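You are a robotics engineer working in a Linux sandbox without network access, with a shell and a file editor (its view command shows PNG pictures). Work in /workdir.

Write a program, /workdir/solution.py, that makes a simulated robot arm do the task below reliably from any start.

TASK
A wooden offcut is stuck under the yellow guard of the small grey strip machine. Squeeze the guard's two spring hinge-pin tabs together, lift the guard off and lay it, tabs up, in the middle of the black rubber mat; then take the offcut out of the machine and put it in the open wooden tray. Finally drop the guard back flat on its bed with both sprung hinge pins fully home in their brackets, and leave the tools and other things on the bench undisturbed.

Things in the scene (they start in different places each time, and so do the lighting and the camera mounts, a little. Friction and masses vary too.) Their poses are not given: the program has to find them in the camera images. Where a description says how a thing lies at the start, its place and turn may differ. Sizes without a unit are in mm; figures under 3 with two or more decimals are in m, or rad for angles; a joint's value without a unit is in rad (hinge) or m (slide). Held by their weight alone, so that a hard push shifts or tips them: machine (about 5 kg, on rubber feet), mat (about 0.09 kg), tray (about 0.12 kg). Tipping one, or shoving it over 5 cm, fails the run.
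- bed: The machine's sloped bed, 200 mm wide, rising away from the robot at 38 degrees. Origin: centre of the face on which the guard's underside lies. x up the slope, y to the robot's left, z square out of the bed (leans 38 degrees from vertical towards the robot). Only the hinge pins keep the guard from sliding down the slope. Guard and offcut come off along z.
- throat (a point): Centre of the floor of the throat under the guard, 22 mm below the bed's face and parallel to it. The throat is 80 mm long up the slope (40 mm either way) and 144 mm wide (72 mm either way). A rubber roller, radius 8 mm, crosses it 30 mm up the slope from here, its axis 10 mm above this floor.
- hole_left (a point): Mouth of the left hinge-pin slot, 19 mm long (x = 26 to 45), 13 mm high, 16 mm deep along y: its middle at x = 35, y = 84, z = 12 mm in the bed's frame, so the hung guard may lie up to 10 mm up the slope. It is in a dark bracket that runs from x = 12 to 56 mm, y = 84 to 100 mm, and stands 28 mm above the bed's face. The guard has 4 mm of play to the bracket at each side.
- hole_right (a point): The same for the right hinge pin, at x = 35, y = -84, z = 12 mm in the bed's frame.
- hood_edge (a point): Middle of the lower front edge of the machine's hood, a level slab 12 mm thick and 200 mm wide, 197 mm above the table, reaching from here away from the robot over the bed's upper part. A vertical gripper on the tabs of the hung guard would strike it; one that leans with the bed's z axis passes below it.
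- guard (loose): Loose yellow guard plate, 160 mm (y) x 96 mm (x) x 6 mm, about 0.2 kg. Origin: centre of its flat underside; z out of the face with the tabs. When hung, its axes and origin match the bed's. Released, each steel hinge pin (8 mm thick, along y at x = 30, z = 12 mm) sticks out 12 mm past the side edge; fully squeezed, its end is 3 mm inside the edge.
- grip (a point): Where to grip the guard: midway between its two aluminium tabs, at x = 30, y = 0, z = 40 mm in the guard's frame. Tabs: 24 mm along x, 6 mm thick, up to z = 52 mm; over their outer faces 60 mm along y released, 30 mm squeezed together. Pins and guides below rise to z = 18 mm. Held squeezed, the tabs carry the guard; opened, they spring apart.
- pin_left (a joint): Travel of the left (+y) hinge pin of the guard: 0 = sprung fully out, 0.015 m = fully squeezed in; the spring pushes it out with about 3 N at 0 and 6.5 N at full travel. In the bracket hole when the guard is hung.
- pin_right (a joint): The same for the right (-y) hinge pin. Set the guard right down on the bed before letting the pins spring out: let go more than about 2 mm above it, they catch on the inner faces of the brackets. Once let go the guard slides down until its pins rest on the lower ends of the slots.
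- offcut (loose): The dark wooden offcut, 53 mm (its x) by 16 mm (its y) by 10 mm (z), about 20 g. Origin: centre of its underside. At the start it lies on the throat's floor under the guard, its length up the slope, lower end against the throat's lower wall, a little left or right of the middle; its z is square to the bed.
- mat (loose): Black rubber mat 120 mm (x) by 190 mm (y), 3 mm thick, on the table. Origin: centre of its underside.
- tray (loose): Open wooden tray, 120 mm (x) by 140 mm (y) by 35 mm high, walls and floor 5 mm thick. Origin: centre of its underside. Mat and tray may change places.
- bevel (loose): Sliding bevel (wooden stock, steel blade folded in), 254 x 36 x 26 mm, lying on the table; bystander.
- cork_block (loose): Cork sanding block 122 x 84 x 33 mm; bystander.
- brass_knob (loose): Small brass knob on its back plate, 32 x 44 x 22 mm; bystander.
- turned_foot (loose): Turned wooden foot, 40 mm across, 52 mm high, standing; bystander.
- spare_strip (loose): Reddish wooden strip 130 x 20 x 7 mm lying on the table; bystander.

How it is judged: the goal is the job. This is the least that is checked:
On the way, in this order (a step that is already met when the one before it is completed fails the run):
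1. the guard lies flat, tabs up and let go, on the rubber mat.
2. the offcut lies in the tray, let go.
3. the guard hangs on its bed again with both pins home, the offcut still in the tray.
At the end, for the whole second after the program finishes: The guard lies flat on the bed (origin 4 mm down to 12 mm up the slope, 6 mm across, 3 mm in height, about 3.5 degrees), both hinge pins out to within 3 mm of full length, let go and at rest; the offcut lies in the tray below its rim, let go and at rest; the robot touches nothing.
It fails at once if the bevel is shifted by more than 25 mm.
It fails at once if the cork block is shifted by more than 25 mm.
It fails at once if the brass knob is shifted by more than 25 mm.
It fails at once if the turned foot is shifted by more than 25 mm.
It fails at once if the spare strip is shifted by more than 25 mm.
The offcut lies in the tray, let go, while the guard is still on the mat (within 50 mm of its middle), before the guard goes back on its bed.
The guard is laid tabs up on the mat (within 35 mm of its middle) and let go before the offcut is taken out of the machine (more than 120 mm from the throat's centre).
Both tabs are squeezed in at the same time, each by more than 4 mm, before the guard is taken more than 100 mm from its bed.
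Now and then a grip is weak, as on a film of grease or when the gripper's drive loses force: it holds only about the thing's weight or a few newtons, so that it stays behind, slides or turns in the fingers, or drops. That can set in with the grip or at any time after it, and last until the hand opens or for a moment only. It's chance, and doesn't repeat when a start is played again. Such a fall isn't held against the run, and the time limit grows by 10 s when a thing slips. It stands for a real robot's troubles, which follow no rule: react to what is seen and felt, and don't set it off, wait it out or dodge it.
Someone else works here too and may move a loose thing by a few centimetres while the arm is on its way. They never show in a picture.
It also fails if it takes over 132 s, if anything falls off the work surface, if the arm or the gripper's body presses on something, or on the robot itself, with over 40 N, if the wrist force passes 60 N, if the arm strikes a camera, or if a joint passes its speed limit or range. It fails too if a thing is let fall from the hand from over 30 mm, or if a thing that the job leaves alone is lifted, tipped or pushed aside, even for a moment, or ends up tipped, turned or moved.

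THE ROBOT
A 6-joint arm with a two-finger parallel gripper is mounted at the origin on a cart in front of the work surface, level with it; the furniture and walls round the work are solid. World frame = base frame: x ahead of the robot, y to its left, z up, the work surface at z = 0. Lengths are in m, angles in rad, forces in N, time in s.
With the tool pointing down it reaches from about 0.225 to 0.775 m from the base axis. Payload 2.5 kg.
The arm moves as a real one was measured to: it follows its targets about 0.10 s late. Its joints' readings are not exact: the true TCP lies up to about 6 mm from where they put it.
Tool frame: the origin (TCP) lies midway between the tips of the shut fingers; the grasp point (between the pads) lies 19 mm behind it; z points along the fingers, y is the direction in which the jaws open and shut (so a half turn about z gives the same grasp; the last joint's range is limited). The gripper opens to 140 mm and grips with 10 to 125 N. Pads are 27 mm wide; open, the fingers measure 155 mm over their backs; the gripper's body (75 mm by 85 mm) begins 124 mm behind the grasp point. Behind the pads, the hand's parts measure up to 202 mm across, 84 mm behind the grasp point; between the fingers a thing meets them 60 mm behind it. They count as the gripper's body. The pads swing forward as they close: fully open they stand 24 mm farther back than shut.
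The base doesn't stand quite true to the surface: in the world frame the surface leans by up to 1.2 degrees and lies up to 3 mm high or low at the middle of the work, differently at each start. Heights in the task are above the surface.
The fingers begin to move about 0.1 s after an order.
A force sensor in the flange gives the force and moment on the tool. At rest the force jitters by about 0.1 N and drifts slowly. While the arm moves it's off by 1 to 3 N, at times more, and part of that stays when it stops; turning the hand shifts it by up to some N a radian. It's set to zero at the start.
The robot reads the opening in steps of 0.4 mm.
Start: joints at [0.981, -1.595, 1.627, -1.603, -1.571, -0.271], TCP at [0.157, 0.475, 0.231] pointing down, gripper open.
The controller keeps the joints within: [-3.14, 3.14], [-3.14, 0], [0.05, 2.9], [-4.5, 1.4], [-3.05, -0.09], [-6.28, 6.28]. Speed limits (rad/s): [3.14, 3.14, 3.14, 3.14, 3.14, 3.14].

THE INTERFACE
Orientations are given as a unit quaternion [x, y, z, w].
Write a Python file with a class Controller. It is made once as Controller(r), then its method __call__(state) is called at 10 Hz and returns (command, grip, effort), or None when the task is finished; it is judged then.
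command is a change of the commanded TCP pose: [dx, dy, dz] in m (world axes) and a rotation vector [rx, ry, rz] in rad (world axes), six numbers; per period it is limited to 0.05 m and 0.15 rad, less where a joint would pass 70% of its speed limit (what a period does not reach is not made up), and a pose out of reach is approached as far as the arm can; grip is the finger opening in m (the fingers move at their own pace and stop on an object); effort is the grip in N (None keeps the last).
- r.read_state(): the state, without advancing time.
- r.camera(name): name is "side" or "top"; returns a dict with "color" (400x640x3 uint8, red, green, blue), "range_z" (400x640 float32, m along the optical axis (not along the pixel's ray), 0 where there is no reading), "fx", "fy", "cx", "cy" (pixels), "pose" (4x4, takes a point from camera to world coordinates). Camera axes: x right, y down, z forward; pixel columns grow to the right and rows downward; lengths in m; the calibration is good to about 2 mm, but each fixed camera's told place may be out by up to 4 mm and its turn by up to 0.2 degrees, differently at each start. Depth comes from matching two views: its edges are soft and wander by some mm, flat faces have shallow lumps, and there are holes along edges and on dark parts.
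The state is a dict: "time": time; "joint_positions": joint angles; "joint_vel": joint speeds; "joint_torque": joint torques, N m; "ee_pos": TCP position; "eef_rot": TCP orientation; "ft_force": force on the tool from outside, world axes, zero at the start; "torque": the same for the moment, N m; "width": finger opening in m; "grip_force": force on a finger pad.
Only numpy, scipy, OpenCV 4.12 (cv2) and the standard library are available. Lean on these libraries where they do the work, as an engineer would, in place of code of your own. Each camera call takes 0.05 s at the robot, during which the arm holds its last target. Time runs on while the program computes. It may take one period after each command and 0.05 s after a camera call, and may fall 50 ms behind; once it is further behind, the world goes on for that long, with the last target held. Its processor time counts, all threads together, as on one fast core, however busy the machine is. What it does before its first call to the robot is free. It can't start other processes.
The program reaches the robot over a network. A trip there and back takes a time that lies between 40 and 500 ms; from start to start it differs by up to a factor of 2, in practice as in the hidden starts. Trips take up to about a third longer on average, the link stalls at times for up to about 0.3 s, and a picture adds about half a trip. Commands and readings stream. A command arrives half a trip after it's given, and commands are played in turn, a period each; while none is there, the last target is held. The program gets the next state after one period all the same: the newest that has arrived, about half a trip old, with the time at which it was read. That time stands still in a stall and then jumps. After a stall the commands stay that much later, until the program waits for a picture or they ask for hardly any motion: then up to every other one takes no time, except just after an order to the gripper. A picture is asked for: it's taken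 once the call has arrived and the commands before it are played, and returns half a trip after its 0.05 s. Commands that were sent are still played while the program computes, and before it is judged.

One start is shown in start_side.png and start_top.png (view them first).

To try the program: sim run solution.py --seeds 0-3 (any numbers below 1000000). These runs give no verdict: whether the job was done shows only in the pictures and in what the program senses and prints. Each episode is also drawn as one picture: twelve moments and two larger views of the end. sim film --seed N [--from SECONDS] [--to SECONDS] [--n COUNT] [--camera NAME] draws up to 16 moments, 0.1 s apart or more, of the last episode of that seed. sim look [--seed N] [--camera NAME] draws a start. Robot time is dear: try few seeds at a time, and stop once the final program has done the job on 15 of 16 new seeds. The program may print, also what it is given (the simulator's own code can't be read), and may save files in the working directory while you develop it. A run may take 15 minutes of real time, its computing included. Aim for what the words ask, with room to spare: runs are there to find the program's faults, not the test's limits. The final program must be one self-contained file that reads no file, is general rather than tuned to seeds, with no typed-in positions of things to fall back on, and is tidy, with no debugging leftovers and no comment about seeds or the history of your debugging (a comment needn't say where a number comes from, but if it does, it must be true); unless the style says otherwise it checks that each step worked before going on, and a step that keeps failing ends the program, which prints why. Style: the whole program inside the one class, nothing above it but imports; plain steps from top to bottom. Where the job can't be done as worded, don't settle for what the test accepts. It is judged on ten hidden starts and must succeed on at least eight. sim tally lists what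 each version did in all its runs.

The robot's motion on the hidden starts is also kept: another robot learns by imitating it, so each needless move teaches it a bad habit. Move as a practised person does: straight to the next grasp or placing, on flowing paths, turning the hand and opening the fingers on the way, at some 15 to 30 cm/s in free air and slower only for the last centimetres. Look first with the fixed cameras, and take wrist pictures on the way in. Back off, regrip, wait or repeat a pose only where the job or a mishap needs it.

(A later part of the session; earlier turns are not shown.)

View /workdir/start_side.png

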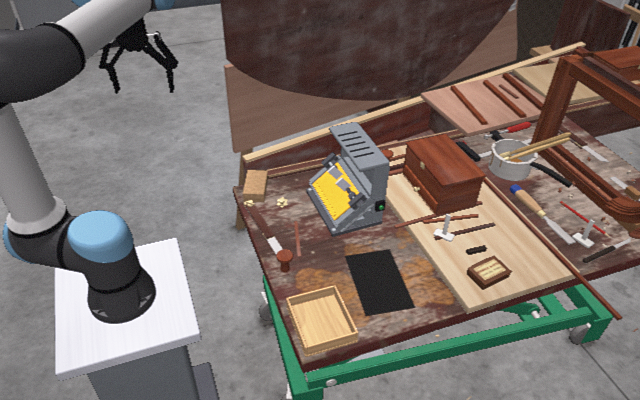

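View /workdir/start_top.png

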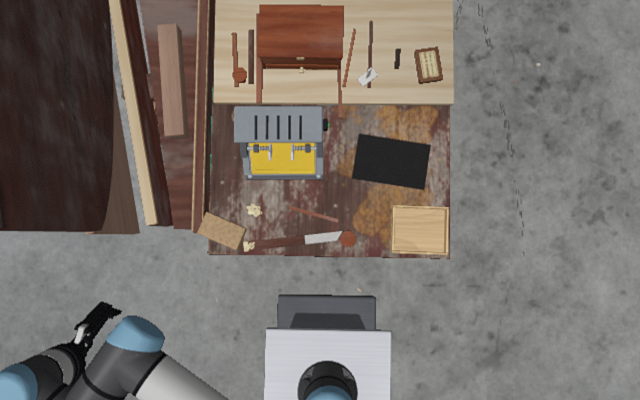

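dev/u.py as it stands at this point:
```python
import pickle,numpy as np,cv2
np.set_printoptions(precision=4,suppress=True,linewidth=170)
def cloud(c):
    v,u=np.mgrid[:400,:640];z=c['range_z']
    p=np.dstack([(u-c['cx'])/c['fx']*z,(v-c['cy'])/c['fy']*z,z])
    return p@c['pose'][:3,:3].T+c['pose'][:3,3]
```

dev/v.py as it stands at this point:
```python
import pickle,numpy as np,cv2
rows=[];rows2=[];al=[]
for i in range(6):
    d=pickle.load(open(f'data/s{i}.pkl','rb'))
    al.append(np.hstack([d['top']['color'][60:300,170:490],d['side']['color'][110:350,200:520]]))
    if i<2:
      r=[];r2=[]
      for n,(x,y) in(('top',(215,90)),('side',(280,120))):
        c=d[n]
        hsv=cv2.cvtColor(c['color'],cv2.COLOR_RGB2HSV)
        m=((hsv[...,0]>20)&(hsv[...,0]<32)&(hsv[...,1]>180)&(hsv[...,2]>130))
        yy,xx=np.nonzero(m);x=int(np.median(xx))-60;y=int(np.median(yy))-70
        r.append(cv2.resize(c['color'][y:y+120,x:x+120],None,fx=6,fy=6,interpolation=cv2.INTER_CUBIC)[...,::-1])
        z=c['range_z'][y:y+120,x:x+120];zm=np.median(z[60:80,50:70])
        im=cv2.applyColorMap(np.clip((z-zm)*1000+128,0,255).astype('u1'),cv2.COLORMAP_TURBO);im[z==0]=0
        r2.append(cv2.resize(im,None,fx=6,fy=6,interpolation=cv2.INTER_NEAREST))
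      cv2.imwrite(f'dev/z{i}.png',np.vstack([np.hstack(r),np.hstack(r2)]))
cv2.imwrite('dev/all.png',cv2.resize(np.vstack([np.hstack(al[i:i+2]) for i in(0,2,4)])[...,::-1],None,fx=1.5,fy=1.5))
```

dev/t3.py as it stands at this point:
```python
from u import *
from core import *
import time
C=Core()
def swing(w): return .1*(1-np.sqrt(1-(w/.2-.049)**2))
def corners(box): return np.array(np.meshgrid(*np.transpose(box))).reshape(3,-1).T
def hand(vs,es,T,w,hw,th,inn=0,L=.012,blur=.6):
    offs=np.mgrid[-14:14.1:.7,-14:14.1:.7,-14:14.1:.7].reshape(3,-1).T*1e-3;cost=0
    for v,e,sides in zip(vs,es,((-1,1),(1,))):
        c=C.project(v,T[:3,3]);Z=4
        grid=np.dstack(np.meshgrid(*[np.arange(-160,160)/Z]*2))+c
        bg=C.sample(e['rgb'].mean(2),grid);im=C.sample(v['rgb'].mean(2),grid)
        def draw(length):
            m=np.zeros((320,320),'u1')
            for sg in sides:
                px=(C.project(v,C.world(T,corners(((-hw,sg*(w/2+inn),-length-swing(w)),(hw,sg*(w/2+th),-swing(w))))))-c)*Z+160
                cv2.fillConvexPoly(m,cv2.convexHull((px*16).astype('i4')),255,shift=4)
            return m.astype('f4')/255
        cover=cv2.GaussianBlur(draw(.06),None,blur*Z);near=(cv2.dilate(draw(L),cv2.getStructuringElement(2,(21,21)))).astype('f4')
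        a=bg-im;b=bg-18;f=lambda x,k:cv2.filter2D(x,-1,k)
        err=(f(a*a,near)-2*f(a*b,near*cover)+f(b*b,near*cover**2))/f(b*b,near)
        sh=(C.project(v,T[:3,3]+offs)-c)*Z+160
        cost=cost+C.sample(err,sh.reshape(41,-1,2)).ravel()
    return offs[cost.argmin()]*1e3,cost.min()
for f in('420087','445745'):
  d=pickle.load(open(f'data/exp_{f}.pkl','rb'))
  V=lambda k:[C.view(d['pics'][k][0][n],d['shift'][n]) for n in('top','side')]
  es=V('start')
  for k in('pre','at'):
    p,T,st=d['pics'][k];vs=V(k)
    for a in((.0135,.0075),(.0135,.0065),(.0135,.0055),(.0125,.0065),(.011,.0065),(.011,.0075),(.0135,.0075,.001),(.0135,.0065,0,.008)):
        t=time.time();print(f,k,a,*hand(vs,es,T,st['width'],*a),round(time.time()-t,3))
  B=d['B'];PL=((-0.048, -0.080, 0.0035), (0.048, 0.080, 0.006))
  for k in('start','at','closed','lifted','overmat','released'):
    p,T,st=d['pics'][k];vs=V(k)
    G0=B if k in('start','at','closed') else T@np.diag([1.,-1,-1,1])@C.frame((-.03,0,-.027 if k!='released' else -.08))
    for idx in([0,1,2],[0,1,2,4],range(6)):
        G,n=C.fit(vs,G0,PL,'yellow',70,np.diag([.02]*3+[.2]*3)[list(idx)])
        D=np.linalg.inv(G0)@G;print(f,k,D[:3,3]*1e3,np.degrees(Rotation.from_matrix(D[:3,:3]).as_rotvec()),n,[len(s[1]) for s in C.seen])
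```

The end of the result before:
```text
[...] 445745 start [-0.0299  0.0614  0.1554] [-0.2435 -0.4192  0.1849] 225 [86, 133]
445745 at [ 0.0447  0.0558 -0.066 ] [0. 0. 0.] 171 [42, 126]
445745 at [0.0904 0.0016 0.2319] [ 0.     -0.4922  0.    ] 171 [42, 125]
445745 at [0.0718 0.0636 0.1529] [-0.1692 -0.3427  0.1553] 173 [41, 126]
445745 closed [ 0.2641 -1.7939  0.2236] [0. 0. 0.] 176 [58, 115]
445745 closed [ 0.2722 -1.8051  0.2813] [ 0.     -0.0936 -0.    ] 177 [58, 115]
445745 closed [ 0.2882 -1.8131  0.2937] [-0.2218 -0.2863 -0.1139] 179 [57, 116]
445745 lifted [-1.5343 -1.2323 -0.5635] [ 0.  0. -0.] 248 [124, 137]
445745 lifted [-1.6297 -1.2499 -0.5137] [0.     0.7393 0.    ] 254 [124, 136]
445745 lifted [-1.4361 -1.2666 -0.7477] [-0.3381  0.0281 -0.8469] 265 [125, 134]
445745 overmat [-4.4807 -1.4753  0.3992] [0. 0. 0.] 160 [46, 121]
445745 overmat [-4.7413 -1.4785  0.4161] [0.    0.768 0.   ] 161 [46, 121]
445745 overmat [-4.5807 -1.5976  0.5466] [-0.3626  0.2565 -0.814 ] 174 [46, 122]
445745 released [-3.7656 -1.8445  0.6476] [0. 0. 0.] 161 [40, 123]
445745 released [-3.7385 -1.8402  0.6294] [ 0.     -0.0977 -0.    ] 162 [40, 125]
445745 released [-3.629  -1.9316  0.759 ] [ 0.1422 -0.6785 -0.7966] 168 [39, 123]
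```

```bash
cd /workdir; cat > solution.py <<'E'
import cv2
import numpy as np
from scipy.optimize import least_squares
from scipy.spatial.transform import Rotation


class Controller:
    """Takes the guard off the strip machine, clears the offcut and hangs the guard back.

    Poses are 4x4 matrices in the frame that the two cameras agree on. The hand is placed in
    that frame by finding its fingertips in the pictures, and the guard is measured in the hand
    before each placing. The steps are generators that yield one hand pose per period.
    """

    class Mishap(Exception):
        """A step went wrong and may be tried again."""

    class GiveUp(Exception):
        """The job can't go on."""

    # Shapes. A box is a pair of opposite corners.
    SLOPE = np.radians(38)
    BED_HEIGHT = 0.066                  # of the bed's origin above the table
    THROAT_DEPTH = 0.022
    GUARD_FACE = ((-0.048, -0.080, 0.0035), (0.048, 0.080, 0.006))  # its rim is mostly in shade
    MAT_SIZE = (0.120, 0.190, 0.003)
    TRAY_FLOOR_SIZE = (0.110, 0.130, 0.005)
    OFFCUT_LENGTH, OFFCUT_WIDTH = 0.053, 0.016
    TABS_SQUEEZED = 0.030
    TAB_MIDDLE = 0.027                  # from the guard's middle, with the pin fully out

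    # Handling.
    DOWN = np.diag([1.0, -1.0, -1.0, 1.0])      # turns a thing's frame into the hand's above it
    TIPS_ON_TABS = (0.030, 0.0, 0.024)          # fingertips in the guard's frame
    TABS_OPENING = 0.080
    GUARD_EFFORT, OFFCUT_EFFORT = 25.0, 15.0
    MAX_LEAN = np.radians(18)           # how far the hand leans to make up for a turned guard
    FAST, NEAR, SLOW = 0.26, 0.17, 0.07         # m/s
    TURN_RATE = 0.9                     # rad/s
    PERIOD = 0.1
    TRIES = 4

    def __init__(self, r):
        self.robot = r
        self.state = r.read_state()
        self.offset = np.zeros(3)       # from the TCP as read to the TCP as seen
        self.hand = self.home = self.read_hand()
        self.opening, self.effort = self.state["width"], self.GUARD_EFFORT
        self.held_width = None          # size of the thing being carried
        self.camera_shift = {"top": np.zeros(3), "side": np.zeros(3)}
        self.views = {}                 # pictures taken since the hand last moved
        self.steps = self.job()

    def __call__(self, state):
        self.state = state
        try:
            pose = next(self.steps, None)
        except (self.GiveUp, self.Mishap) as reason:
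            print(f"Stopped: {reason}.")
            return None
        if pose is None:
            return None
        command = self.change(self.hand, pose)
        self.hand, self.views = pose, {}
        return command, self.opening, self.effort

    # ------------------------------------------------------------------ the job

    def job(self):
        self.survey()
        yield from self.travel(self.above_tabs(self.guard), self.TABS_OPENING)
        self.locate_fingers()
        yield from self.attempt(self.move_guard_to_mat)
        yield from self.attempt(self.move_offcut_to_tray)
        yield from self.attempt(self.hang_guard)
        print("Done: the guard hangs on both pins and the offcut is in the tray.")

    def attempt(self, step):
        """Run a step; after a mishap let go, get clear and start it again."""
        for tries in range(self.TRIES):
            try:
                return (yield from step(again=tries > 0))
            except self.Mishap as mishap:
                print(f"{self.state['time']:.1f} s, {step.__name__}: {mishap}")
            self.held_width = None
            if self.state["grip_force"] > 1:
                yield from self.release(self.state["width"] + 0.025)
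            yield from self.move((self.raised(self.hand), self.NEAR))
            yield self.hand
        raise self.GiveUp(f"{step.__name__} failed {self.TRIES} times")

    def move_guard_to_mat(self, again):
        yield from self.pick_guard(again)
        yield from self.lay_guard()

        # The check is made from the start of the next step.
        throat = self.bed @ self.frame((-0.010, 0, -self.THROAT_DEPTH))
        yield from self.travel(self.above_offcut(throat if self.offcut is None else self.offcut),
                               self.OFFCUT_WIDTH + 0.028)
        self.guard = yield from self.search(self.find_guard, "top")
        self.mat = yield from self.search(self.find_mat, "top")
        error = self.change(self.mat, self.guard)
        if np.linalg.norm(error[:3]) > 0.025 or np.linalg.norm(error[3:5]) > 0.15:
            raise self.Mishap("the guard isn't flat in the middle of the mat")

    def move_offcut_to_tray(self, again):
        self.offcut = yield from self.search(self.find_offcut, "top")
        if not self.in_tray(self.offcut):
            yield from self.pick_offcut()
            width = self.held_width
            yield from self.travel(self.over_tray(0.070))
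            self.tray = self.needed(self.find_tray, "side")
            yield from self.approach(self.over_tray(0.005))
            yield from self.release(width + 0.016)

        yield from self.travel(self.above_tabs(self.guard), self.TABS_OPENING)
        self.tray = yield from self.search(self.find_tray, "top", "side")
        self.offcut = yield from self.search(self.find_offcut, "top", "side")
        if not self.in_tray(self.offcut):
            raise self.Mishap("the offcut isn't in the tray")

    def hang_guard(self, again):
        yield from self.pick_guard(again)
        seat = self.bed @ self.frame((0.0045, 0, 0))    # pins in the middle of their slots
        yield from self.travel(self.advance(self.on_tabs(seat), -0.042))
        for _ in range(self.TRIES):
            in_hand, turn = self.guard_in_hand()
            if abs(turn) > self.MAX_LEAN or self.state["width"] > self.TABS_SQUEEZED + 0.003:
                yield from self.lay_guard()
                raise self.Mishap("the guard slipped in the fingers and needs a new grip")
            yield from self.set_down(seat @ np.linalg.inv(in_hand))
            if self.guard_on_bed(0.001, 0.009) is not None:
                break
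            print("The guard didn't land between its brackets.")
            yield from self.move((self.advance(self.hand, -0.042), self.SLOW))
            yield self.hand
        else:
            raise self.GiveUp("the guard won't sit on its bed")
        yield from self.release(self.TABS_OPENING)
        yield from self.move((self.advance(self.hand, -0.055), self.NEAR))

        guard = self.guard_on_bed(-0.003, 0.011)
        if guard is None or max(self.pin_travel(guard)) > 0.0025:
            raise self.Mishap("the hinge pins aren't home")

    def pick_guard(self, again):
        if again:
            self.guard = yield from self.search(self.find_guard, "top", "side")
        yield from self.travel(self.above_tabs(self.guard), self.TABS_OPENING)
        self.guard = yield from self.search(self.find_guard, "top", "side")
        yield from self.travel(self.above_tabs(self.guard), self.TABS_OPENING)
        yield from self.grasp(self.on_tabs(self.guard), self.TABS_SQUEEZED, self.GUARD_EFFORT)
        if not -0.006 < self.state["width"] - self.TABS_SQUEEZED < 0.002:
            raise self.Mishap("the tabs aren't squeezed together")

    def lay_guard(self):
        yield from self.travel(self.advance(self.on_tabs(self.mat), -0.055))
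        in_hand, turn = self.guard_in_hand()
        self.mat = self.needed(self.find_mat, "top", "side")
        self.offcut = self.find_offcut(self.look("top"))
        tilt = turn - np.clip(turn, -self.MAX_LEAN, self.MAX_LEAN)
        resting = self.mat @ self.frame((0, 0, self.GUARD_FACE[1][0] * abs(np.sin(tilt))), (0, tilt, 0))
        yield from self.set_down(resting @ np.linalg.inv(in_hand))
        yield from self.release(self.TABS_OPENING)
        self.guard = self.mat

    def pick_offcut(self):
        yield from self.travel(self.above_offcut(self.offcut), self.on_offcut(self.offcut)[1] + 0.028)
        self.offcut = yield from self.search(self.find_offcut, "top")
        pose, width = self.on_offcut(self.offcut)
        yield from self.travel(self.above_offcut(self.offcut), width + 0.028)
        yield from self.grasp(pose, width, self.OFFCUT_EFFORT)
        if not -0.009 < self.state["width"] - width < 0.005:
            raise self.Mishap("the fingers didn't close on the offcut")

    # ------------------------------------------------------------------ where the hand goes

    def on_tabs(self, guard):
        return guard @ self.frame(self.TIPS_ON_TABS) @ self.DOWN

    def above_tabs(self, guard):
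        return self.advance(self.on_tabs(guard), -0.042)

    def on_offcut(self, offcut):
        """The grasp, across or along the offcut, that turns the hand least, and its width."""
        heading = self.local(self.machine, offcut[:3, 3] + offcut[:3, 1]) - self.local(self.machine, offcut[:3, 3])
        quarters = round(np.arctan2(heading[0], heading[1]) / (np.pi / 2))
        pose = offcut @ self.frame((0, 0, 0.003), (0, 0, quarters * np.pi / 2)) @ self.DOWN
        return pose, self.OFFCUT_LENGTH if quarters % 2 else self.OFFCUT_WIDTH

    def above_offcut(self, offcut):
        return self.advance(self.on_offcut(offcut)[0], -0.060)

    def over_tray(self, height):
        """Above the tray's middle, turned as the hand will be for the guard."""
        pose = self.mat.copy()
        pose[:3, 3] = self.tray[:3, 3]
        return pose @ self.frame((0, 0, height)) @ self.DOWN

    def in_tray(self, offcut):
        return np.all(abs(self.local(self.tray, offcut[:3, 3])) < (0.055, 0.065, 0.015))

    def raised(self, pose):
        """The pose drawn back until the hand is above the loose things and out from the hood."""
        for _ in range(40):
            x, y, z = self.local(self.machine, pose[:3, 3])
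            if z + self.BED_HEIGHT > 0.120 and (x < -0.050 or abs(y) > 0.200):
                break
            pose = self.advance(pose, -0.005)
        return pose

    # ------------------------------------------------------------------ motion

    def travel(self, goal, opening=None):
        """Go through free air in one sweep, round the hood's front corners."""
        away = self.change(self.hand, goal)
        if np.linalg.norm(away[:3]) < 0.015 and np.linalg.norm(away[3:]) < 0.15:
            if opening is None or abs(opening - self.opening) < 0.001:
                return
        legs = []
        if np.linalg.norm(away[:3]) > 0.060 or np.linalg.norm(away[3:]) > 0.4:
            start, end = self.raised(self.hand), self.raised(goal)
            a, b = self.local(self.machine, start[:3, 3]), self.local(self.machine, end[:3, 3])
            legs.append((start, self.NEAR))
            for corner in np.array([-0.215, 0.215]) * np.sign(b[1] - a[1]):
                if (a[1] - corner) * (b[1] - corner) < 0:
                    share = (corner - a[1]) / (b[1] - a[1])
                    via = self.changed(start, share * self.change(start, end))
                    intrusion = self.local(self.machine, via[:3, 3])[0] + 0.065
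                    via[:3, 3] -= max(intrusion, 0) * self.machine[:3, 0]
                    legs.append((via, self.FAST))
            legs.append((end, self.FAST))
        yield from self.move(*legs, (goal, self.NEAR), opening=opening)
        yield self.hand

    def approach(self, goal):
        """Line up and come in along the fingers. False if something was in the way."""
        height = min(self.local(goal, self.hand[:3, 3])[2] + 0.004, -0.010)
        return (yield from self.move((self.advance(goal, height), self.SLOW),
                                     (self.advance(goal, -0.004), self.SLOW),
                                     (goal, self.SLOW / 3), force_limit=12))

    def move(self, *legs, opening=None, force_limit=np.inf):
        """Follow (pose, speed) legs with rounded corners, minding the load and the wrist force."""
        start, force = self.hand, self.state["ft_force"]
        knots = np.array([np.zeros(6)] + [self.change(start, pose) for pose, _ in legs])
        durations = [max(np.linalg.norm(d[:3]) / speed, np.linalg.norm(d[3:]) / self.TURN_RATE, 1e-3)
                     for d, (_, speed) in zip(np.diff(knots, axis=0), legs)]
        times = np.cumsum([0] + durations) / self.PERIOD
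        ticks = np.arange(-3, np.ceil(times[-1]) + 5)
        rounding = np.array([1, 2, 3, 2, 1]) / 9
        path = np.transpose([np.convolve(np.interp(ticks, times, k), rounding, "valid") for k in knots.T])
        for i, point in enumerate(path):
            if opening is not None and (i > times[1] + 1 or len(legs) == 1):
                self.opening = opening
            if np.linalg.norm(self.state["ft_force"] - force) > force_limit:
                yield self.advance(self.read_hand(), -0.001)
                return False
            if self.load_lost():
                step = point - path[max(i - 1, 0)]
                for share in (0.7, 0.4, 0.15):
                    yield self.changed(self.hand, share * step)
                raise self.Mishap("the load slipped out of the fingers")
            yield self.changed(start, point)
        return True

    def set_down(self, goal):
        """Bring the load to just short of the goal, then feel for the surface."""
        axis = goal[:3, 2]
        free_force = self.state["ft_force"]
        sag = self.hand[:3, 3] - self.read_hand()[:3, 3]
        yield from self.approach(self.advance(goal, -0.001))
        for _ in range(40):
            # Readings come late, so the target may lead them only by a harmless amount.
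            lead = (self.hand[:3, 3] - self.read_hand()[:3, 3] - sag) @ axis
            if (free_force - self.state["ft_force"]) @ axis > 3.5:
                yield self.advance(self.hand, min(0.0004 - lead, 0))
                return
            if self.local(goal, self.hand[:3, 3])[2] > 0.004:
                return
            yield self.advance(self.hand, np.clip(0.0011 - lead, 0, 0.0005))

    def grasp(self, tips, width, effort):
        """Put the fingertips at a pose and close them on a thing of the given width."""
        if not (yield from self.approach(self.advance(tips, self.swing(self.opening)))):
            raise self.Mishap("the fingers met something on the way in")
        self.effort = effort
        yield from self.work_jaws(width)
        self.opening = max(width - 0.016, 0)
        for _ in range(15):
            yield self.hand
            if self.state["grip_force"] > 0.7 * effort or self.state["width"] < self.opening + 0.002:
                break
        self.held_width = self.state["width"]

    def release(self, opening):
        self.held_width, self.opening = None, self.state["width"]
        yield from self.work_jaws(opening)
        yield self.hand

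    def work_jaws(self, opening):
        """Open or close the fingers, moving the hand so that their tips keep their height."""
        start, first = self.hand, self.opening
        for self.opening in np.linspace(first, opening, int(abs(opening - first) / 0.011) + 2)[1:]:
            yield self.advance(start, self.swing(self.opening) - self.swing(first))

    def load_lost(self):
        return self.held_width is not None and self.state["width"] < self.opening + 0.003

    @staticmethod
    def swing(opening):
        """How far the fingertips stand back from the TCP; they swing on 0.1 m links."""
        return 0.1 - np.sqrt(0.1 ** 2 - (opening / 2 - 0.005) ** 2)

    def read_hand(self):
        return self.frame(self.state["ee_pos"] + self.offset, Rotation.from_quat(self.state["eef_rot"]).as_rotvec())

    # ------------------------------------------------------------------ finding things

    def survey(self):
        """Find the table, bed, mat and tray, and bring the two cameras into agreement."""
        views = self.look("top", "side")
        tables = [self.find_table(view) for view in views]
        rough = self.needed(self.find_guard, "top")
        tilt = np.mean([self.change(np.eye(4), table)[3:] for table in tables], axis=0)
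        yaw = self.frame(rotvec=(0, 0, np.arctan2(-rough[0, 1], rough[1, 1])))
        slope = self.frame(rotvec=(0, -self.SLOPE, 0))
        bed = self.frame(rough[:3, 3], tilt) @ yaw @ slope
        level = np.kron(np.eye(2), slope[:3, :3]) * np.repeat([0.02, 0.2], 3)
        beds = []
        for view, table, freedoms in zip(views, tables, (level[[0, 1, 5]], level[[0, 1]])):
            bed = bed.copy()
            bed[2, 3] += self.BED_HEIGHT - self.local(table, bed[:3, 3])[2]
            bed = self.fit_guard([view], bed, freedoms)
            if bed is None:
                raise self.GiveUp("the guard isn't seen on its bed")
            beds.append(bed)
        middle = (beds[0][:3, 3] + beds[1][:3, 3]) / 2
        self.camera_shift = {name: middle - bed[:3, 3] for name, bed in zip(("top", "side"), beds)}
        self.bed = self.guard = self.frame(self.camera_shift["top"]) @ beds[0]
        self.machine = self.bed @ np.linalg.inv(slope)
        self.table = self.frame(tables[0][:3, 3] + self.camera_shift["top"], tilt)
        for name, view in self.views.items():
            view["pose"][:3, 3] += self.camera_shift[name]
            view["xyz"] += self.camera_shift[name]
        self.first_views = dict(self.views)
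        self.mat = self.tray = self.offcut = None
        self.mat = self.needed(self.find_mat, "top", "side")
        self.tray = self.needed(self.find_tray, "top", "side")

    def needed(self, find, *cameras):
        """Find a thing from where the hand is, or give up."""
        for names in (cameras, ("top", "side")):
            pose = find(self.look(*names))
            if pose is not None:
                return pose
        raise self.GiveUp(f"{find.__name__} saw nothing")

    def search(self, find, *cameras):
        """Find a thing, taking the empty hand out of the view if need be."""
        try:
            return self.needed(find, *cameras)
        except self.GiveUp as reason:
            print(f"{reason}; moving out of the view")
        yield from self.travel(self.home)
        return self.needed(find, "top", "side")

    def find_table(self, view):
        points = view["xyz"][::2, ::2]
        points = points[self.in_work_area(points) & (abs(points[..., 2]) < 0.03)]
        middle = points.mean(axis=0)
        terms = np.c_[points[:, :2] - middle[:2], np.ones(len(points))]
        plane = np.array([0, 0, np.percentile(points[:, 2], 30)])
        for band in (0.010, 0.007, 0.005, 0.004, 0.004, 0.004):
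            near = abs(terms @ plane - points[:, 2]) < band
            plane = np.linalg.lstsq(terms[near], points[near, 2], rcond=None)[0]
        return self.frame((*middle[:2], plane[2]), (plane[1], -plane[0], 0))

    def locate_fingers(self):
        """Match the fingertips' outline, drawn over the first pictures, to the present ones."""
        zoom, half, reach, black = 3, 90, 27, 18
        shifts = np.mgrid[-20:21, -20:21, -20:21].reshape(3, 41, -1).transpose(1, 2, 0) * 0.0007
        gap, tip = self.state["width"] / 2, -self.swing(self.state["width"])
        misfit = 0
        for name, view in zip(("top", "side"), self.look("top", "side")):
            centre = self.project(view, self.hand[:3, 3])
            nearer = np.sign(self.local(self.hand, view["pose"][:3, 3])[1])
            ends, fingers = np.zeros((2, 2 * half + 1, 2 * half + 1), np.float32)
            for side in (-1, 1) if name == "top" else (nearer,):
                for image, length in ((ends, 0.012), (fingers, 0.060)):
                    box = np.meshgrid((-0.013, 0.013), side * (gap + np.array([0.001, 0.0075])), (tip - length, tip))
                    corners = self.project(view, self.world(self.hand, np.reshape(box, (3, -1)).T))
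                    hull = cv2.convexHull(np.int32(((corners - centre) * zoom + half) * 16))
                    cv2.fillConvexPoly(image, hull, 1, shift=4)
            cover = cv2.GaussianBlur(fingers, None, 0.6 * zoom)
            window = cv2.dilate(ends, cv2.getStructuringElement(cv2.MORPH_ELLIPSE, (15, 15)))
            span = np.arange(-half - reach, half + reach + 1) / zoom
            pixels = np.dstack(np.meshgrid(span, span)) + centre
            before, now = (self.sample(v["rgb"], pixels).mean(axis=2) for v in (self.first_views[name], view))
            darkened, possible = before - now, before - black
            sums = [cv2.matchTemplate(image, window * cover ** power, cv2.TM_CCORR) for image, power in
                    ((darkened ** 2, 0), (darkened * possible, 1), (possible ** 2, 2), (possible ** 2, 0))]
            error = (sums[0] - 2 * sums[1] + sums[2]) / sums[3]
            moved = (self.project(view, self.hand[:3, 3] + shifts) - centre) * zoom + reach
            misfit = misfit + self.sample(error, moved, outside=1)
        if misfit.min() > 0.25:
            raise self.GiveUp("the fingertips aren't seen where they should be")
        self.offset = shifts.reshape(-1, 3)[misfit.argmin()]
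        self.hand = self.frame(self.offset) @ self.hand

    def find_guard(self, views):
        """The guard's pose, wherever it is: roughly from its yellow face, then from its edges."""
        masks = [view["is_yellow"] & self.in_work_area(view["xyz"]) for view in views]
        points = np.concatenate([view["xyz"][cv2.erode(np.uint8(mask), None) > 0] for view, mask in zip(views, masks)])
        if len(points) < 200:
            return None
        face = points[np.linalg.norm(points - np.median(points, axis=0), axis=1) < 0.14]
        for band in (0.012, 0.006, 0.005):
            middle = face.mean(axis=0)
            normal = np.linalg.eigh(np.cov(face.T))[1][:, 0]
            face = face[abs((face - middle) @ normal) < band]
        plane = self.frame(middle, Rotation.align_vectors(normal * np.sign(normal[2]), (0, 0, 1))[0].as_rotvec())
        spots = np.concatenate([self.on_plane(view, mask & (np.linalg.norm(view["xyz"] - middle, axis=2) < 0.14), plane)
                                for view, mask in zip(views, masks)])
        centre, size, angle = cv2.minAreaRect(spots)
        yaw = np.radians((angle + (90 if size[0] > size[1] else 0) + 90) % 180 - 90)
        rough = plane @ self.frame((*centre, -self.GUARD_FACE[1][2]), (0, 0, yaw))
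        return self.fit_guard(views, rough, np.diag(np.repeat([0.02, 0.2], 3)), face[::len(face) // 60 + 1])

    def guard_in_hand(self):
        """The guard's pose in the hand's frame, and how far it has turned between the pads."""
        guard = self.find_guard(self.look("top", "side"))
        if self.load_lost():
            raise self.Mishap("the guard slipped out of the fingers")
        if guard is None:
            raise self.GiveUp("the guard isn't seen in the hand")
        if np.linalg.norm(self.change(self.hand, self.on_tabs(guard))[:3]) > 0.045:
            raise self.Mishap("the guard is no longer in the hand")
        in_hand = np.linalg.inv(self.hand) @ guard
        return in_hand, self.change(np.eye(4), self.DOWN @ in_hand)[4]

    def guard_on_bed(self, lowest, highest):
        """The guard's pose if it lies between the brackets, within limits up the slope."""
        expected = self.bed @ self.frame(((lowest + highest) / 2, 0, 0))
        guard = self.fit_guard(self.look("top"), expected, np.diag(np.repeat([0.02, 0.2], 3))[[0, 1, 5]])
        if guard is None:
            return None
        x, y, _ = self.local(self.bed, guard[:3, 3])
        square = np.linalg.norm(self.change(self.bed, guard)[3:]) < np.radians(3)
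        return guard if lowest < x < highest and abs(y) < 0.0055 and square else None

    def pin_travel(self, guard):
        """How far each pin is pushed in, from where its tab hides the yellow plate."""
        view, = self.look("top")
        across = np.arange(0.006, 0.035, 0.0005)
        travel = []
        for side in (1, -1):
            line = np.array([[(x, side * y, 0.052) for y in across] for x in (0.023, 0.026, 0.029)])
            yellow = self.sample(view["yellow"], self.project(view, self.world(guard, line))).mean(axis=0)
            tab = np.maximum((yellow.max() + yellow.min()) / 2 - yellow, 1e-6)
            travel.append(self.TAB_MIDDLE - np.average(across, weights=tab))
        return travel

    def fit_guard(self, views, start, freedoms, face=np.empty((0, 3))):
        """Move the guard along the given twists until its outline lies on the yellow edges."""
        def moved(amounts):
            return start @ self.frame(*(amounts @ freedoms).reshape(2, 3))

        def misfit(amounts):
            pose = moved(amounts)
            pixels = [np.sum((self.project(view, self.world(pose, points)) - found) * normals, axis=1)
                      for view, (points, normals, found) in zip(views, edges)]
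            heights = self.local(pose, face)[:, 2] - self.GUARD_FACE[1][2]
            return np.concatenate([*pixels, heights / 0.008, amounts])

        amounts = np.zeros(len(freedoms))
        for reach in (7, 4, 2, 2):
            edges = [self.guard_edges(view, moved(amounts), reach) for view in views]
            fit = least_squares(misfit, amounts, loss="cauchy", f_scale=reach / 6, max_nfev=8)
            amounts = fit.x
        on_edge = np.sum(abs(fit.fun[:-len(face) - len(amounts)]) < 0.8)
        return moved(amounts) if on_edge >= 30 * len(views) else None

    def guard_edges(self, view, pose, reach):
        """Points of the guard's outline, their outward normals and the yellow edge nearby."""
        box = np.array(self.GUARD_FACE)
        eye = self.local(pose, view["pose"][:3, 3])
        facing = np.array([eye < box[0], eye > box[1]])
        points, directions = [], []
        for along, i, j in np.ndindex(2, 2, 2):
            if facing[i, 1 - along] != facing[j, 2]:
                for t in np.arange(box[0, along] + 0.004, box[1, along] - 0.003, 0.003):
                    points.append((box[i, 0], t, box[j, 2]) if along else (t, box[i, 1], box[j, 2]))
                    directions.append(np.eye(3)[along])
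        points = np.array(points)
        pixels = self.project(view, self.world(pose, points))
        tangents = self.project(view, self.world(pose, points + 0.001 * np.array(directions))) - pixels
        normals = tangents[:, ::-1] * (1, -1) / np.linalg.norm(tangents, axis=1, keepdims=True)
        normals *= np.sign(np.sum((pixels - pixels.mean(axis=0)) * normals, axis=1, keepdims=True))

        # Take the steepest fall in yellowness over three pixels, and its middle as the edge.
        steps = np.arange(-reach - 1.5, reach + 1.6, 0.25)
        profiles = self.sample(view["yellow"], pixels[:, None] + steps[:, None] * normals[:, None])
        windows = np.lib.stride_tricks.sliding_window_view(profiles, 13, axis=1)
        best = np.argmax(windows[..., 0] + windows[..., 3] - windows[..., 9] - windows[..., 12], axis=1)
        window = windows[np.arange(len(best)), best]
        fall = window[:, 0] - window[:, -1]
        inside = np.sum(window - window[:, -1:], axis=1) / np.maximum(fall, 1) - 0.5
        found = pixels + (steps[best] + 0.25 * inside)[:, None] * normals
        beyond = self.sample(view["range_z"], (found + 2 * normals)[:, None], cv2.INTER_NEAREST)[:, 0]
        hidden = beyond < self.local(view["pose"], self.world(pose, points))[:, 2] - 0.010
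        good = (fall > 70) & ~hidden & (best > 0) & (best < windows.shape[1] - 1)
        return points[good], normals[good], found[good]

    def find_mat(self, views):
        return self.find_rectangle(views, self.MAT_SIZE, (0, 0, 0), (180, 255, 66), self.mat)

    def find_tray(self, views):
        return self.find_rectangle(views, self.TRAY_FLOOR_SIZE, (12, 55, 160), (26, 145, 255), self.tray)

    def find_rectangle(self, views, size, hsv_low, hsv_high, last):
        """The top face of a flat rectangle on the table, by colour; it may be partly hidden."""
        votes = []
        for view in views:
            height = self.local(self.table, view["xyz"])[..., 2] - size[2]
            vote = np.where((cv2.inRange(view["hsv"], hsv_low, hsv_high) > 0) & (abs(height) < 0.008), 1, -1)
            votes.append(np.float32(vote * ((height < 0.008) & ~view["is_yellow"])))
        pose = self.table @ self.frame((0, 0, size[2])) if last is None else last
        first = (0.005, 0.45, np.arange(-90, 90, 5)) if last is None else (0.005, 0.10, np.arange(-30, 31, 5))
        for cell, reach, angles in (first, (0.002, 0.012, np.arange(-4, 4.1, 1))):
            half, spare = int(0.135 / cell), int(reach / cell)
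            grid = np.mgrid[-half - spare:half + spare + 1, -half - spare:half + spare + 1, :1][..., 0].transpose(1, 2, 0) * cell
            seen = sum(self.sample(vote, self.project(view, self.world(pose, grid))) for view, vote in zip(views, votes))
            seen = np.clip(seen, -1, 1)
            matches = []
            for angle in np.radians(angles):
                turned = self.local(self.frame(rotvec=(0, 0, angle)), grid[spare:-spare, spare:-spare])
                outside = np.max(abs(turned[..., :2]) - np.array(size[:2]) / 2, axis=2)
                template = np.float32(np.clip(-2 * outside / cell, -1, 1) * (outside < 0.025))
                _, score, _, (j, i) = cv2.minMaxLoc(cv2.matchTemplate(seen, template, cv2.TM_CCORR))
                support = np.sum(seen[i:i + len(template), j:j + len(template)][outside < 0]) / np.sum(outside < 0)
                matches.append((score, support, (i - spare) * cell, (j - spare) * cell, angle))
            _, support, x, y, angle = max(matches)
            pose = pose @ self.frame((x, y, 0), (0, 0, angle))
        return pose if support > 0.12 else None

    def find_offcut(self, views):
        """A dark brown patch of the offcut's size that wasn't in the first pictures."""
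        for view in views:
            rgb = cv2.blur(view["rgb"], (2, 2), anchor=(0, 0))
            red, blue = view["rgb"][..., 0], view["rgb"][..., 2]
            new = cv2.absdiff(view["rgb"], self.first_views[view["name"]]["rgb"]).max(axis=2) > 14
            on_bed = self.local(self.bed, view["xyz"])
            roller = (np.hypot(on_bed[..., 0] - 0.030, on_bed[..., 2] + 0.012) < 0.014) & (abs(on_bed[..., 1]) < 0.08)
            mask = (red < 90) & (red - blue > 0.17 * red) & new & ~roller & ~(view["xyz"][..., 2] > 0.14)
            mask = cv2.morphologyEx(np.uint8(mask), cv2.MORPH_CLOSE, np.ones((2, 2)))
            mask = cv2.morphologyEx(mask, cv2.MORPH_OPEN, np.ones((3, 3)))
            count, labels, stats, _ = cv2.connectedComponentsWithStats(mask)
            found = []
            for label in np.flatnonzero((stats[:, cv2.CC_STAT_AREA] > 35) & (stats[:, cv2.CC_STAT_AREA] < 400)):
                patch = labels == label
                top = np.nanmedian(view["xyz"][patch], axis=0)
                if not self.in_work_area(top):
                    continue
                x, y, z = self.local(self.bed, top)
                if abs(x) < 0.06 and abs(y) < 0.10 and z < 0.02:
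                    support = self.bed @ self.frame((0, 0, -self.THROAT_DEPTH if z < -0.002 else 0))
                elif self.local(self.table, top)[2] > 0.004:
                    support = self.table @ self.frame((0, 0, max(self.local(self.table, top)[2] - 0.009, 0)))
                else:
                    continue
                spots = self.on_plane(view, patch, support @ self.frame((0, 0, 0.005)))
                spread, axes = np.linalg.eigh(np.cov(spots.T))
                width, length = np.sqrt(12 * spread)
                pose = support @ self.frame((*spots.mean(axis=0), 0), (0, 0, np.arctan2(axes[1, 1], axes[0, 1])))
                found.append((abs(length - self.OFFCUT_LENGTH) + 2 * abs(width - self.OFFCUT_WIDTH), label, pose))
            if found and min(found)[0] < 0.025:
                return min(found)[2]
        return None

    # ------------------------------------------------------------------ pictures and geometry

    def look(self, *names):
        """The cameras' views of the scene as it is now."""
        for name in names:
            if name in self.views:
                continue
            view = dict(self.robot.camera(name), name=name)
            self.state = self.robot.read_state()
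            view["pose"] = self.frame(self.camera_shift[name]) @ view["pose"]
            depth = np.where(view["range_z"] > 0, view["range_z"], np.nan)
            rows, columns = np.indices(depth.shape, np.float32)
            points = np.dstack([(columns - view["cx"]) / view["fx"] * depth, (rows - view["cy"]) / view["fy"] * depth, depth])
            view["xyz"] = cv2.transform(np.float32(points), view["pose"][:3])
            view["rgb"] = np.float32(view["color"])
            view["hsv"] = cv2.cvtColor(view["color"], cv2.COLOR_RGB2HSV)
            view["yellow"] = view["rgb"][..., 1] - view["rgb"][..., 2]
            view["is_yellow"] = (cv2.inRange(view["hsv"], (18, 150, 110), (34, 255, 255)) > 0) & (view["yellow"] > 85)
            self.views[name] = view
        return [self.views[name] for name in names]

    def project(self, view, points):
        p = self.local(view["pose"], points)
        return p[..., :2] / p[..., 2:] * (view["fx"], view["fy"]) + (view["cx"], view["cy"])

    def on_plane(self, view, mask, plane):
        """Where the rays through the masked pixels meet a frame's x-y plane."""
        rows, columns = np.nonzero(mask)
        rays = np.c_[(columns - view["cx"]) / view["fx"], (rows - view["cy"]) / view["fy"], np.ones(len(rows))]
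        rays = rays @ view["pose"][:3, :3].T @ plane[:3, :3]
        eye = self.local(plane, view["pose"][:3, 3])
        return np.float32(eye[:2] - rays[:, :2] * eye[2] / rays[:, 2:])

    @staticmethod
    def sample(image, pixels, interpolation=cv2.INTER_LINEAR, outside=0):
        return cv2.remap(image, np.float32(pixels), None, interpolation, borderValue=outside)

    @staticmethod
    def in_work_area(points):
        x, y, z = np.moveaxis(points, -1, 0)
        return (x > 0.25) & (x < 0.75) & (abs(y) < 0.42) & (z > -0.03) & (z < 0.30)

    @staticmethod
    def frame(xyz=(0, 0, 0), rotvec=(0, 0, 0)):
        pose = np.eye(4)
        pose[:3, :3] = cv2.Rodrigues(np.array(rotvec, float))[0]
        pose[:3, 3] = xyz
        return pose

    @staticmethod
    def local(pose, points):
        return (points - pose[:3, 3]) @ pose[:3, :3]

    @staticmethod
    def world(pose, points):
        return points @ pose[:3, :3].T + pose[:3, 3]

    @staticmethod
    def change(start, end):
        """The shift and rotation vector, in world axes, from one pose to another."""
        return np.r_[end[:3, 3] - start[:3, 3], Rotation.from_matrix(end[:3, :3] @ start[:3, :3].T).as_rotvec()]

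    def changed(self, start, change):
        pose = self.frame(rotvec=change[3:]) @ start
        pose[:3, 3] = start[:3, 3] + change[:3]
        return pose

    def advance(self, pose, distance):
        """The pose moved along the fingers."""
        return pose @ self.frame((0, 0, distance))
E
cat > dev/off.py <<'E'
from u import *
import sys,time
sys.path.insert(0,'.')
from solution import Controller
class Fake:
    def __init__(s,p,st): s.p=p;s.st=st
    def read_state(s): return s.st
    def camera(s,n): return s.p[n]
def P(T): return '%s %s'%((T[:3,3]*1e3).round(1),np.degrees(Controller.change(np.eye(4),T)[3:]).round(1)) if T is not None else None
if __name__=='__main__':
  for i in range(6):
    d=pickle.load(open(f'data/s{i}.pkl','rb'));C=Controller(Fake(d,d['state']));t=time.time();C.survey()
    print(i,P(C.machine),P(C.mat),P(C.tray),round(time.time()-t,2),C.find_offcut(C.look('top','side')))
  for f in('420087','445745'):
    d=pickle.load(open(f'data/exp_{f}.pkl','rb'));r=Fake(d['pics']['start'][0],d['pics']['start'][2]);C=Controller(r);C.survey()
    print(P(C.bed),P(C.mat),P(C.tray),C.pin_travel(C.bed))
    for k,(p,T,st) in d['pics'].items():
        r.p=p;r.st=st;C.views={};C.hand=T;v=C.look('top','side');t=time.time()
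        if k=='pre': C.locate_fingers();print('offset',C.offset,time.time()-t,C.pin_travel(C.bed))
        print(k)
        for fn in(C.find_guard,C.find_mat,C.find_tray,C.find_offcut):
            t=time.time();print('   ',fn.__name__[5:],P(fn(v)),'%.2f'%(time.time()-t),'|',P(fn(v[:1])),'|',P(fn(v[1:])))
E
python3 dev/off.py
```

```text
0 [558.9 118.   69.5] [  0.5   0.1 -11.3] [ 629.7 -178.3    4.2] [ 0.5  0.1 -8. ] [ 442.7 -188.     6.4] [0.5 0.1 1. ] 0.72 None
1 [556.2 187.5  62.6] [-0.1  1.   7.7] [ 620.1 -159.7   -1. ] [-0.2  1.  -5. ] [ 422.8 -175.9    4.5] [-0.1  1.   7. ] 0.47 None
2 [580.5 168.7  69.9] [ 0.8 -0.1 -9.5] [ 616.5 -161.4    3.1] [ 0.7 -0.2  3. ] [ 414.5 -201.6    4. ] [ 0.7 -0.2  5. ] 0.5 None
3 [533.5 183.6  64.3] [ 0.  -0.9  1.9] [ 441.2 -188.9   -0.4] [ 0.1 -0.9  0. ] [610.1 -71.7   4.4] [ 0.  -0.9  2. ] 0.5 None
4 [588.7 170.8  65.3] [-0.4  1.  -4. ] [ 417.3 -198.3    7.6] [-0.3  1.   3. ] [ 604.9 -146.7    6. ] [-0.3  1.   7. ] 0.5 None
5 [524.6 123.7  67.1] [ 0.9  0.  -5.1] [ 632.1 -167.     0. ] [ 0.9 -0.1  8. ] [ 481.8 -220.     1.1] [ 0.9 -0.  -1. ] 0.52 None
[558.9 118.   69.5] [ -3.3 -37.7 -11.1] [ 629.7 -178.3    4.2] [ 0.5  0.1 -8. ] [ 442.7 -188.     6.4] [0.5 0.1 1. ] [np.float64(0.000687977364648356), np.float64(-0.00013736091925157026)]
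start
    guard [558.7 117.9  70. ] [ -3.4 -38.6 -11. ] 0.07 | [558.9 118.1  70.7] [ -4.1 -37.4 -10.8] | [558.5 117.2  70.5] [ -3.3 -38.8 -10.9]
    mat [ 629.7 -178.3    4.2] [ 0.5  0.1 -8. ] 0.14 | [ 630.1 -175.4    4.2] [ 0.5  0.1 -8. ] | [ 629.4 -180.3    4.2] [ 0.5  0.1 -8. ]
    tray [ 444.7 -188.     6.4] [0.5 0.1 1. ] 0.14 | [ 442.6 -191.     6.4] [0.5 0.1 3. ] | [ 443.6 -189.6    6.4] [ 0.5  0.1 -0. ]
    offcut None 0.05 | None | None
offset [0.0021 0.0014 0.0063] 0.0960702896118164 [np.float64(0.0006909172882218831), np.float64(-0.0001365475563819725)]
pre
    guard [558.6 117.8  70.2] [ -3.  -38.6 -11. ] 0.07 | [558.3 117.9  70.6] [ -3.3 -38.9 -11.3] | [558.3 116.9  71. ] [ -3.2 -38.9 -11. ]
    mat [ 629.7 -178.3    4.2] [ 0.5  0.1 -8. ] 0.14 | [ 630.1 -175.4    4.2] [ 0.5  0.1 -8. ] | [ 629.7 -178.3    4.2] [ 0.5  0.1 -8. ]
    tray [ 444.7 -188.     6.4] [0.5 0.1 1. ] 0.14 | [ 442.6 -191.     6.4] [0.5 0.1 3. ] | [ 443.7 -187.7    6.4] [ 0.5  0.1 -0. ]
    offcut None 0.05 | None | None
at
    guard [558.6 118.3  70.9] [ -2.6 -39.1 -11. ] 0.08 | [559.  118.2  71.6] [ -3.5 -36.9 -11.6] | [558.3 117.2  71.2] [ -3.1 -39.2 -10.9]
    mat [ 629.7 -178.3    4.2] [ 0.5  0.1 -8. ] 0.14 | [ 630.1 -175.4    4.2] [ 0.5  0.1 -8. ] | [ 629.7 -178.3    4.2] [ 0.5  0.1 -8. ]
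    tray [ 444.7 -187.8    6.4] [0.5 0.1 2. ] 0.14 | [ 442.6 -191.     6.4] [0.5 0.1 3. ] | [ 443.6 -189.6    6.4] [ 0.5  0.1 -0. ]
    offcut None 0.05 | None | None
closed
    guard [559.2 120.5  69.8] [ -3.3 -38.7 -11. ] 0.07 | [558.9 120.9  70.1] [ -3.8 -39.  -11. ] | [558.7 119.   71.1] [ -3.3 -38.9 -11. ]
    mat [ 629.7 -178.3    4.2] [ 0.5  0.1 -8. ] 0.14 | [ 630.1 -175.4    4.2] [ 0.5  0.1 -8. ] | [ 629.7 -178.3    4.2] [ 0.5  0.1 -8. ]
    tray [ 442.7 -188.     6.4] [0.5 0.1 1. ] 0.14 | [ 442.4 -189.     6.4] [0.5 0.1 2. ] | [ 443.6 -189.6    6.4] [ 0.5  0.1 -0. ]
    offcut None 0.05 | None | None
lifted
    guard [531.6 125.3 103.4] [ -3.  -37.6 -11.6] 0.07 | [531.3 125.5 102.8] [ -4.3 -37.8 -11.7] | [531.6 124.4 103.8] [ -3.2 -36.8 -11.5]
    mat [ 629.7 -178.3    4.2] [ 0.5  0.1 -8. ] 0.14 | [ 630.1 -175.4    4.2] [ 0.5  0.1 -8. ] | [ 629.7 -178.3    4.2] [ 0.5  0.1 -8. ]
    tray [ 444.7 -188.     6.4] [0.5 0.1 1. ] 0.14 | [ 442.4 -189.     6.4] [0.5 0.1 3. ] | [ 443.6 -189.6    6.4] [ 0.5  0.1 -0. ]
    offcut None 0.05 | None | None
overmat
    guard [ 619.3 -175.3   54.6] [ 0.6  6.5 -0.1] 0.07 | None | [ 618.  -177.9   57.5] [ 0.2  6.4 -0.5]
    mat [ 629.7 -178.3    4.2] [ 0.5  0.1 -8. ] 0.14 | None | [ 629.6 -179.3    4.2] [ 0.5  0.1 -8. ]
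    tray [ 444.7 -187.8    6.4] [0.5 0.1 2. ] 0.14 | [ 444.5 -185.8    6.5] [0.5 0.1 3. ] | [ 443.8 -188.3    6.4] [0.5 0.1 2. ]
    offcut [563.7 104.   47.4] [-56.3   8.2 165.9] 0.03 | [563.7 104.   47.4] [-56.3   8.2 165.9] | [564.3  95.6  49.1] [-55.6   6.6 163.2]
released
    guard [ 624.8 -175.1    0.7] [ 1.  -0.2 -0.8] 0.07 | None | [ 623.5 -177.6    3.6] [ 0.6 -0.2 -1.2]
    mat [ 629.7 -178.3    4.2] [ 0.5  0.1 -8. ] 0.14 | None | None
    tray [ 443.8 -188.3    6.4] [0.5 0.1 2. ] 0.14 | [ 445.5 -186.1    6.5] [0.5 0.1 4. ] | [ 443.8 -188.3    6.4] [0.5 0.1 2. ]
    offcut [564.5 103.7  48. ] [-56.5   8.8 166.9] 0.03 | [564.5 103.7  48. ] [-56.5   8.8 166.9] | [565.   95.7  49.6] [-56.3   8.2 165.9]
throat
    guard [ 624.1 -175.9    1.7] [ 0.7 -0.2 -1.1] 0.07 | [ 623.3 -175.     4.1] [-0.6 -2.  -1.4] | [ 623.6 -177.4    3.4] [ 0.6 -0.1 -1.2]
    mat None 0.14 | None | None
    tray [ 444.7 -188.     6.4] [0.5 0.1 1. ] 0.14 | [ 444.7 -187.8    6.4] [0.5 0.1 2. ] | [ 443.8 -188.3    6.4] [0.5 0.1 2. ]
    offcut [562.5 105.1  46.3] [-56.4   8.5 166.4] 0.03 | [562.5 105.1  46.3] [-56.4   8.5 166.4] | [565.6  96.7  49.9] [-55.7   6.7 163.4]
[556.2 187.5  62.6] [  2.4 -36.9   7.4] [ 620.1 -159.7   -1. ] [-0.2  1.  -5. ] [ 422.8 -175.9    4.5] [-0.1  1.   7. ] [np.float64(0.0008875205740708769), np.float64(-0.0006749219948891452)]
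start
    guard [556.1 187.5  62.7] [  2.3 -37.1   7.5] 0.07 | [557.1 187.9  62.4] [  1.3 -34.4   7.7] | [556.  187.4  63. ] [  2.3 -37.5   7.5]
    mat [ 620.1 -159.7   -1. ] [-0.2  1.  -5. ] 0.18 | [ 620.1 -159.7   -1. ] [-0.2  1.  -5. ] | [ 620.1 -159.7   -1. ] [-0.2  1.  -5. ]
    tray [ 422.8 -175.9    4.5] [-0.1  1.   7. ] 0.14 | [ 423.4 -180.8    4.5] [-0.1  1.   7. ] | [ 420.4 -156.     4.5] [-0.1  1.   6. ]
    offcut None 0.12 | None | None
offset [ 0.0007 -0.0014  0.0049] 0.09408783912658691 [np.float64(0.0008806294704845237), np.float64(-0.0006749740186544825)]
pre
    guard [556.1 187.5  62.8] [  2.3 -37.3   7.4] 0.07 | [555.6 187.4  62.5] [  2.7 -38.3   7.2] | [555.8 186.8  63.5] [  2.3 -37.7   7.4]
    mat [ 620.1 -159.7   -1. ] [-0.2  1.  -5. ] 0.14 | [ 620.1 -159.7   -1. ] [-0.2  1.  -5. ] | [ 620.1 -159.7   -1. ] [-0.2  1.  -5. ]
    tray [ 423.  -176.9    4.5] [-0.1  1.   6. ] 0.14 | [ 423.4 -180.8    4.5] [-0.1  1.   5. ] | [ 420.4 -156.     4.5] [-0.1  1.   6. ]
    offcut None 0.05 | None | None
at
    guard [556.2 187.5  62.8] [  2.3 -37.    7.5] 0.07 | [556.2 187.4  64. ] [  1.8 -36.5   7.4] | [556.2 187.6  62.7] [  2.3 -37.2   7.5]
    mat [ 620.1 -159.7   -1. ] [-0.2  1.  -5. ] 0.14 | [ 620.1 -159.7   -1. ] [-0.2  1.  -5. ] | [ 620.1 -159.7   -1. ] [-0.2  1.  -5. ]
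    tray [ 422.8 -175.9    4.5] [-0.1  1.   7. ] 0.14 | [ 425.4 -180.8    4.5] [-0.1  1.   5. ] | [ 420.4 -156.     4.5] [-0.1  1.   5. ]
    offcut None 0.05 | None | None
closed
    guard [556.5 185.7  63. ] [  2.4 -37.1   7.2] 0.06 | [556.1 185.5  63.4] [  3.  -37.8   7.2] | [556.1 184.7  63.9] [  2.4 -37.1   7.1]
    mat [ 620.1 -159.7   -1. ] [-0.2  1.  -5. ] 0.14 | [ 620.1 -159.7   -1. ] [-0.2  1.  -5. ] | [ 620.1 -159.7   -1. ] [-0.2  1.  -5. ]
    tray [ 422.8 -175.9    4.5] [-0.1  1.   7. ] 0.14 | [ 423.4 -180.8    4.5] [-0.1  1.   6. ] | [ 420.4 -156.     4.5] [-0.1  1.   4. ]
    offcut None 0.06 | None | None
lifted
    guard [528.9 182.4  97.1] [  2.5 -36.6   6.5] 0.06 | [528.9 182.5  96.4] [  2.3 -36.5   6.6] | [528.6 181.4  98. ] [  2.5 -36.6   6.2]
    mat [ 620.1 -159.7   -1. ] [-0.2  1.  -5. ] 0.14 | [ 620.1 -159.7   -1. ] [-0.2  1.  -5. ] | [ 620.1 -159.7   -1. ] [-0.2  1.  -5. ]
    tray [ 422.8 -175.9    4.5] [-0.1  1.   7. ] 0.14 | [ 423.4 -180.8    4.5] [-0.1  1.   5. ] | [ 422.4 -155.9    4.5] [-0.1  1.   5. ]
    offcut None 0.05 | None | None
overmat
    guard [ 616.4 -161.3   47.3] [-0.4  1.6 -0.8] 0.07 | None | [ 615.7 -162.3   48.5] [-0.5  1.7 -0.8]
    mat [ 620.1 -159.7   -1. ] [-0.2  1.  -5. ] 0.14 | None | [ 620.1 -159.7   -1. ] [-0.2  1.  -5. ]
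    tray [ 424.7 -174.6    4.5] [-0.1  1.   7. ] 0.14 | [ 425.8 -175.7    4.5] [-0.1  1.   8. ] | [ 420.4 -156.     4.5] [-0.1  1.   5. ]
    offcut [554.9 196.2  35. ] [  55.7    5.6 -167.4] 0.03 | [554.9 196.2  35. ] [  55.7    5.6 -167.4] | [555.7 194.1  35.4] [  55.8    6.  -167.9]
released
    guard [ 616.4 -161.6   -0.6] [ 0.1  0.5 -0.8] 0.07 | None | [ 615.7 -162.7    0.8] [-0.   0.8 -0.7]
    mat [ 620.1 -159.7   -1. ] [-0.2  1.  -5. ] 0.14 | None | None
    tray [ 424.4 -174.8    4.5] [-0.1  1.   6. ] 0.14 | [ 425.8 -175.7    4.5] [-0.1  1.   8. ] | [ 422.4 -155.9    4.5] [-0.1  1.   6. ]
    offcut [554.5 195.9  34.7] [  55.3    4.8 -165.9] 0.03 | [554.5 195.9  34.7] [  55.3    4.8 -165.9] | [557.3 194.2  36.6] [  55.8    5.9 -167.8]
throat
    guard [ 616.4 -162.    -0.2] [-0.   0.3 -0.9] 0.07 | [ 616.8 -162.    -0.8] [-1.4 -2.1 -0.9] | [ 616.1 -162.1   -0.1] [ 0.1  0.8 -0.6]
    mat [ 620.1 -159.7   -1. ] [-0.2  1.  -5. ] 0.14 | [ 620.1 -159.7   -1. ] [-0.2  1.  -5. ] | None
    tray [ 422.8 -175.9    4.5] [-0.1  1.   7. ] 0.14 | [ 423.4 -180.8    4.5] [-0.1  1.   5. ] | [ 422.5 -157.9    4.5] [-0.1  1.   4. ]
    offcut [555.1 196.1  35.2] [  55.8    5.8 -167.6] 0.03 | [555.1 196.1  35.2] [  55.8    5.8 -167.6] | [557.3 195.8  36.8] [  55.6    5.4 -167. ]
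```

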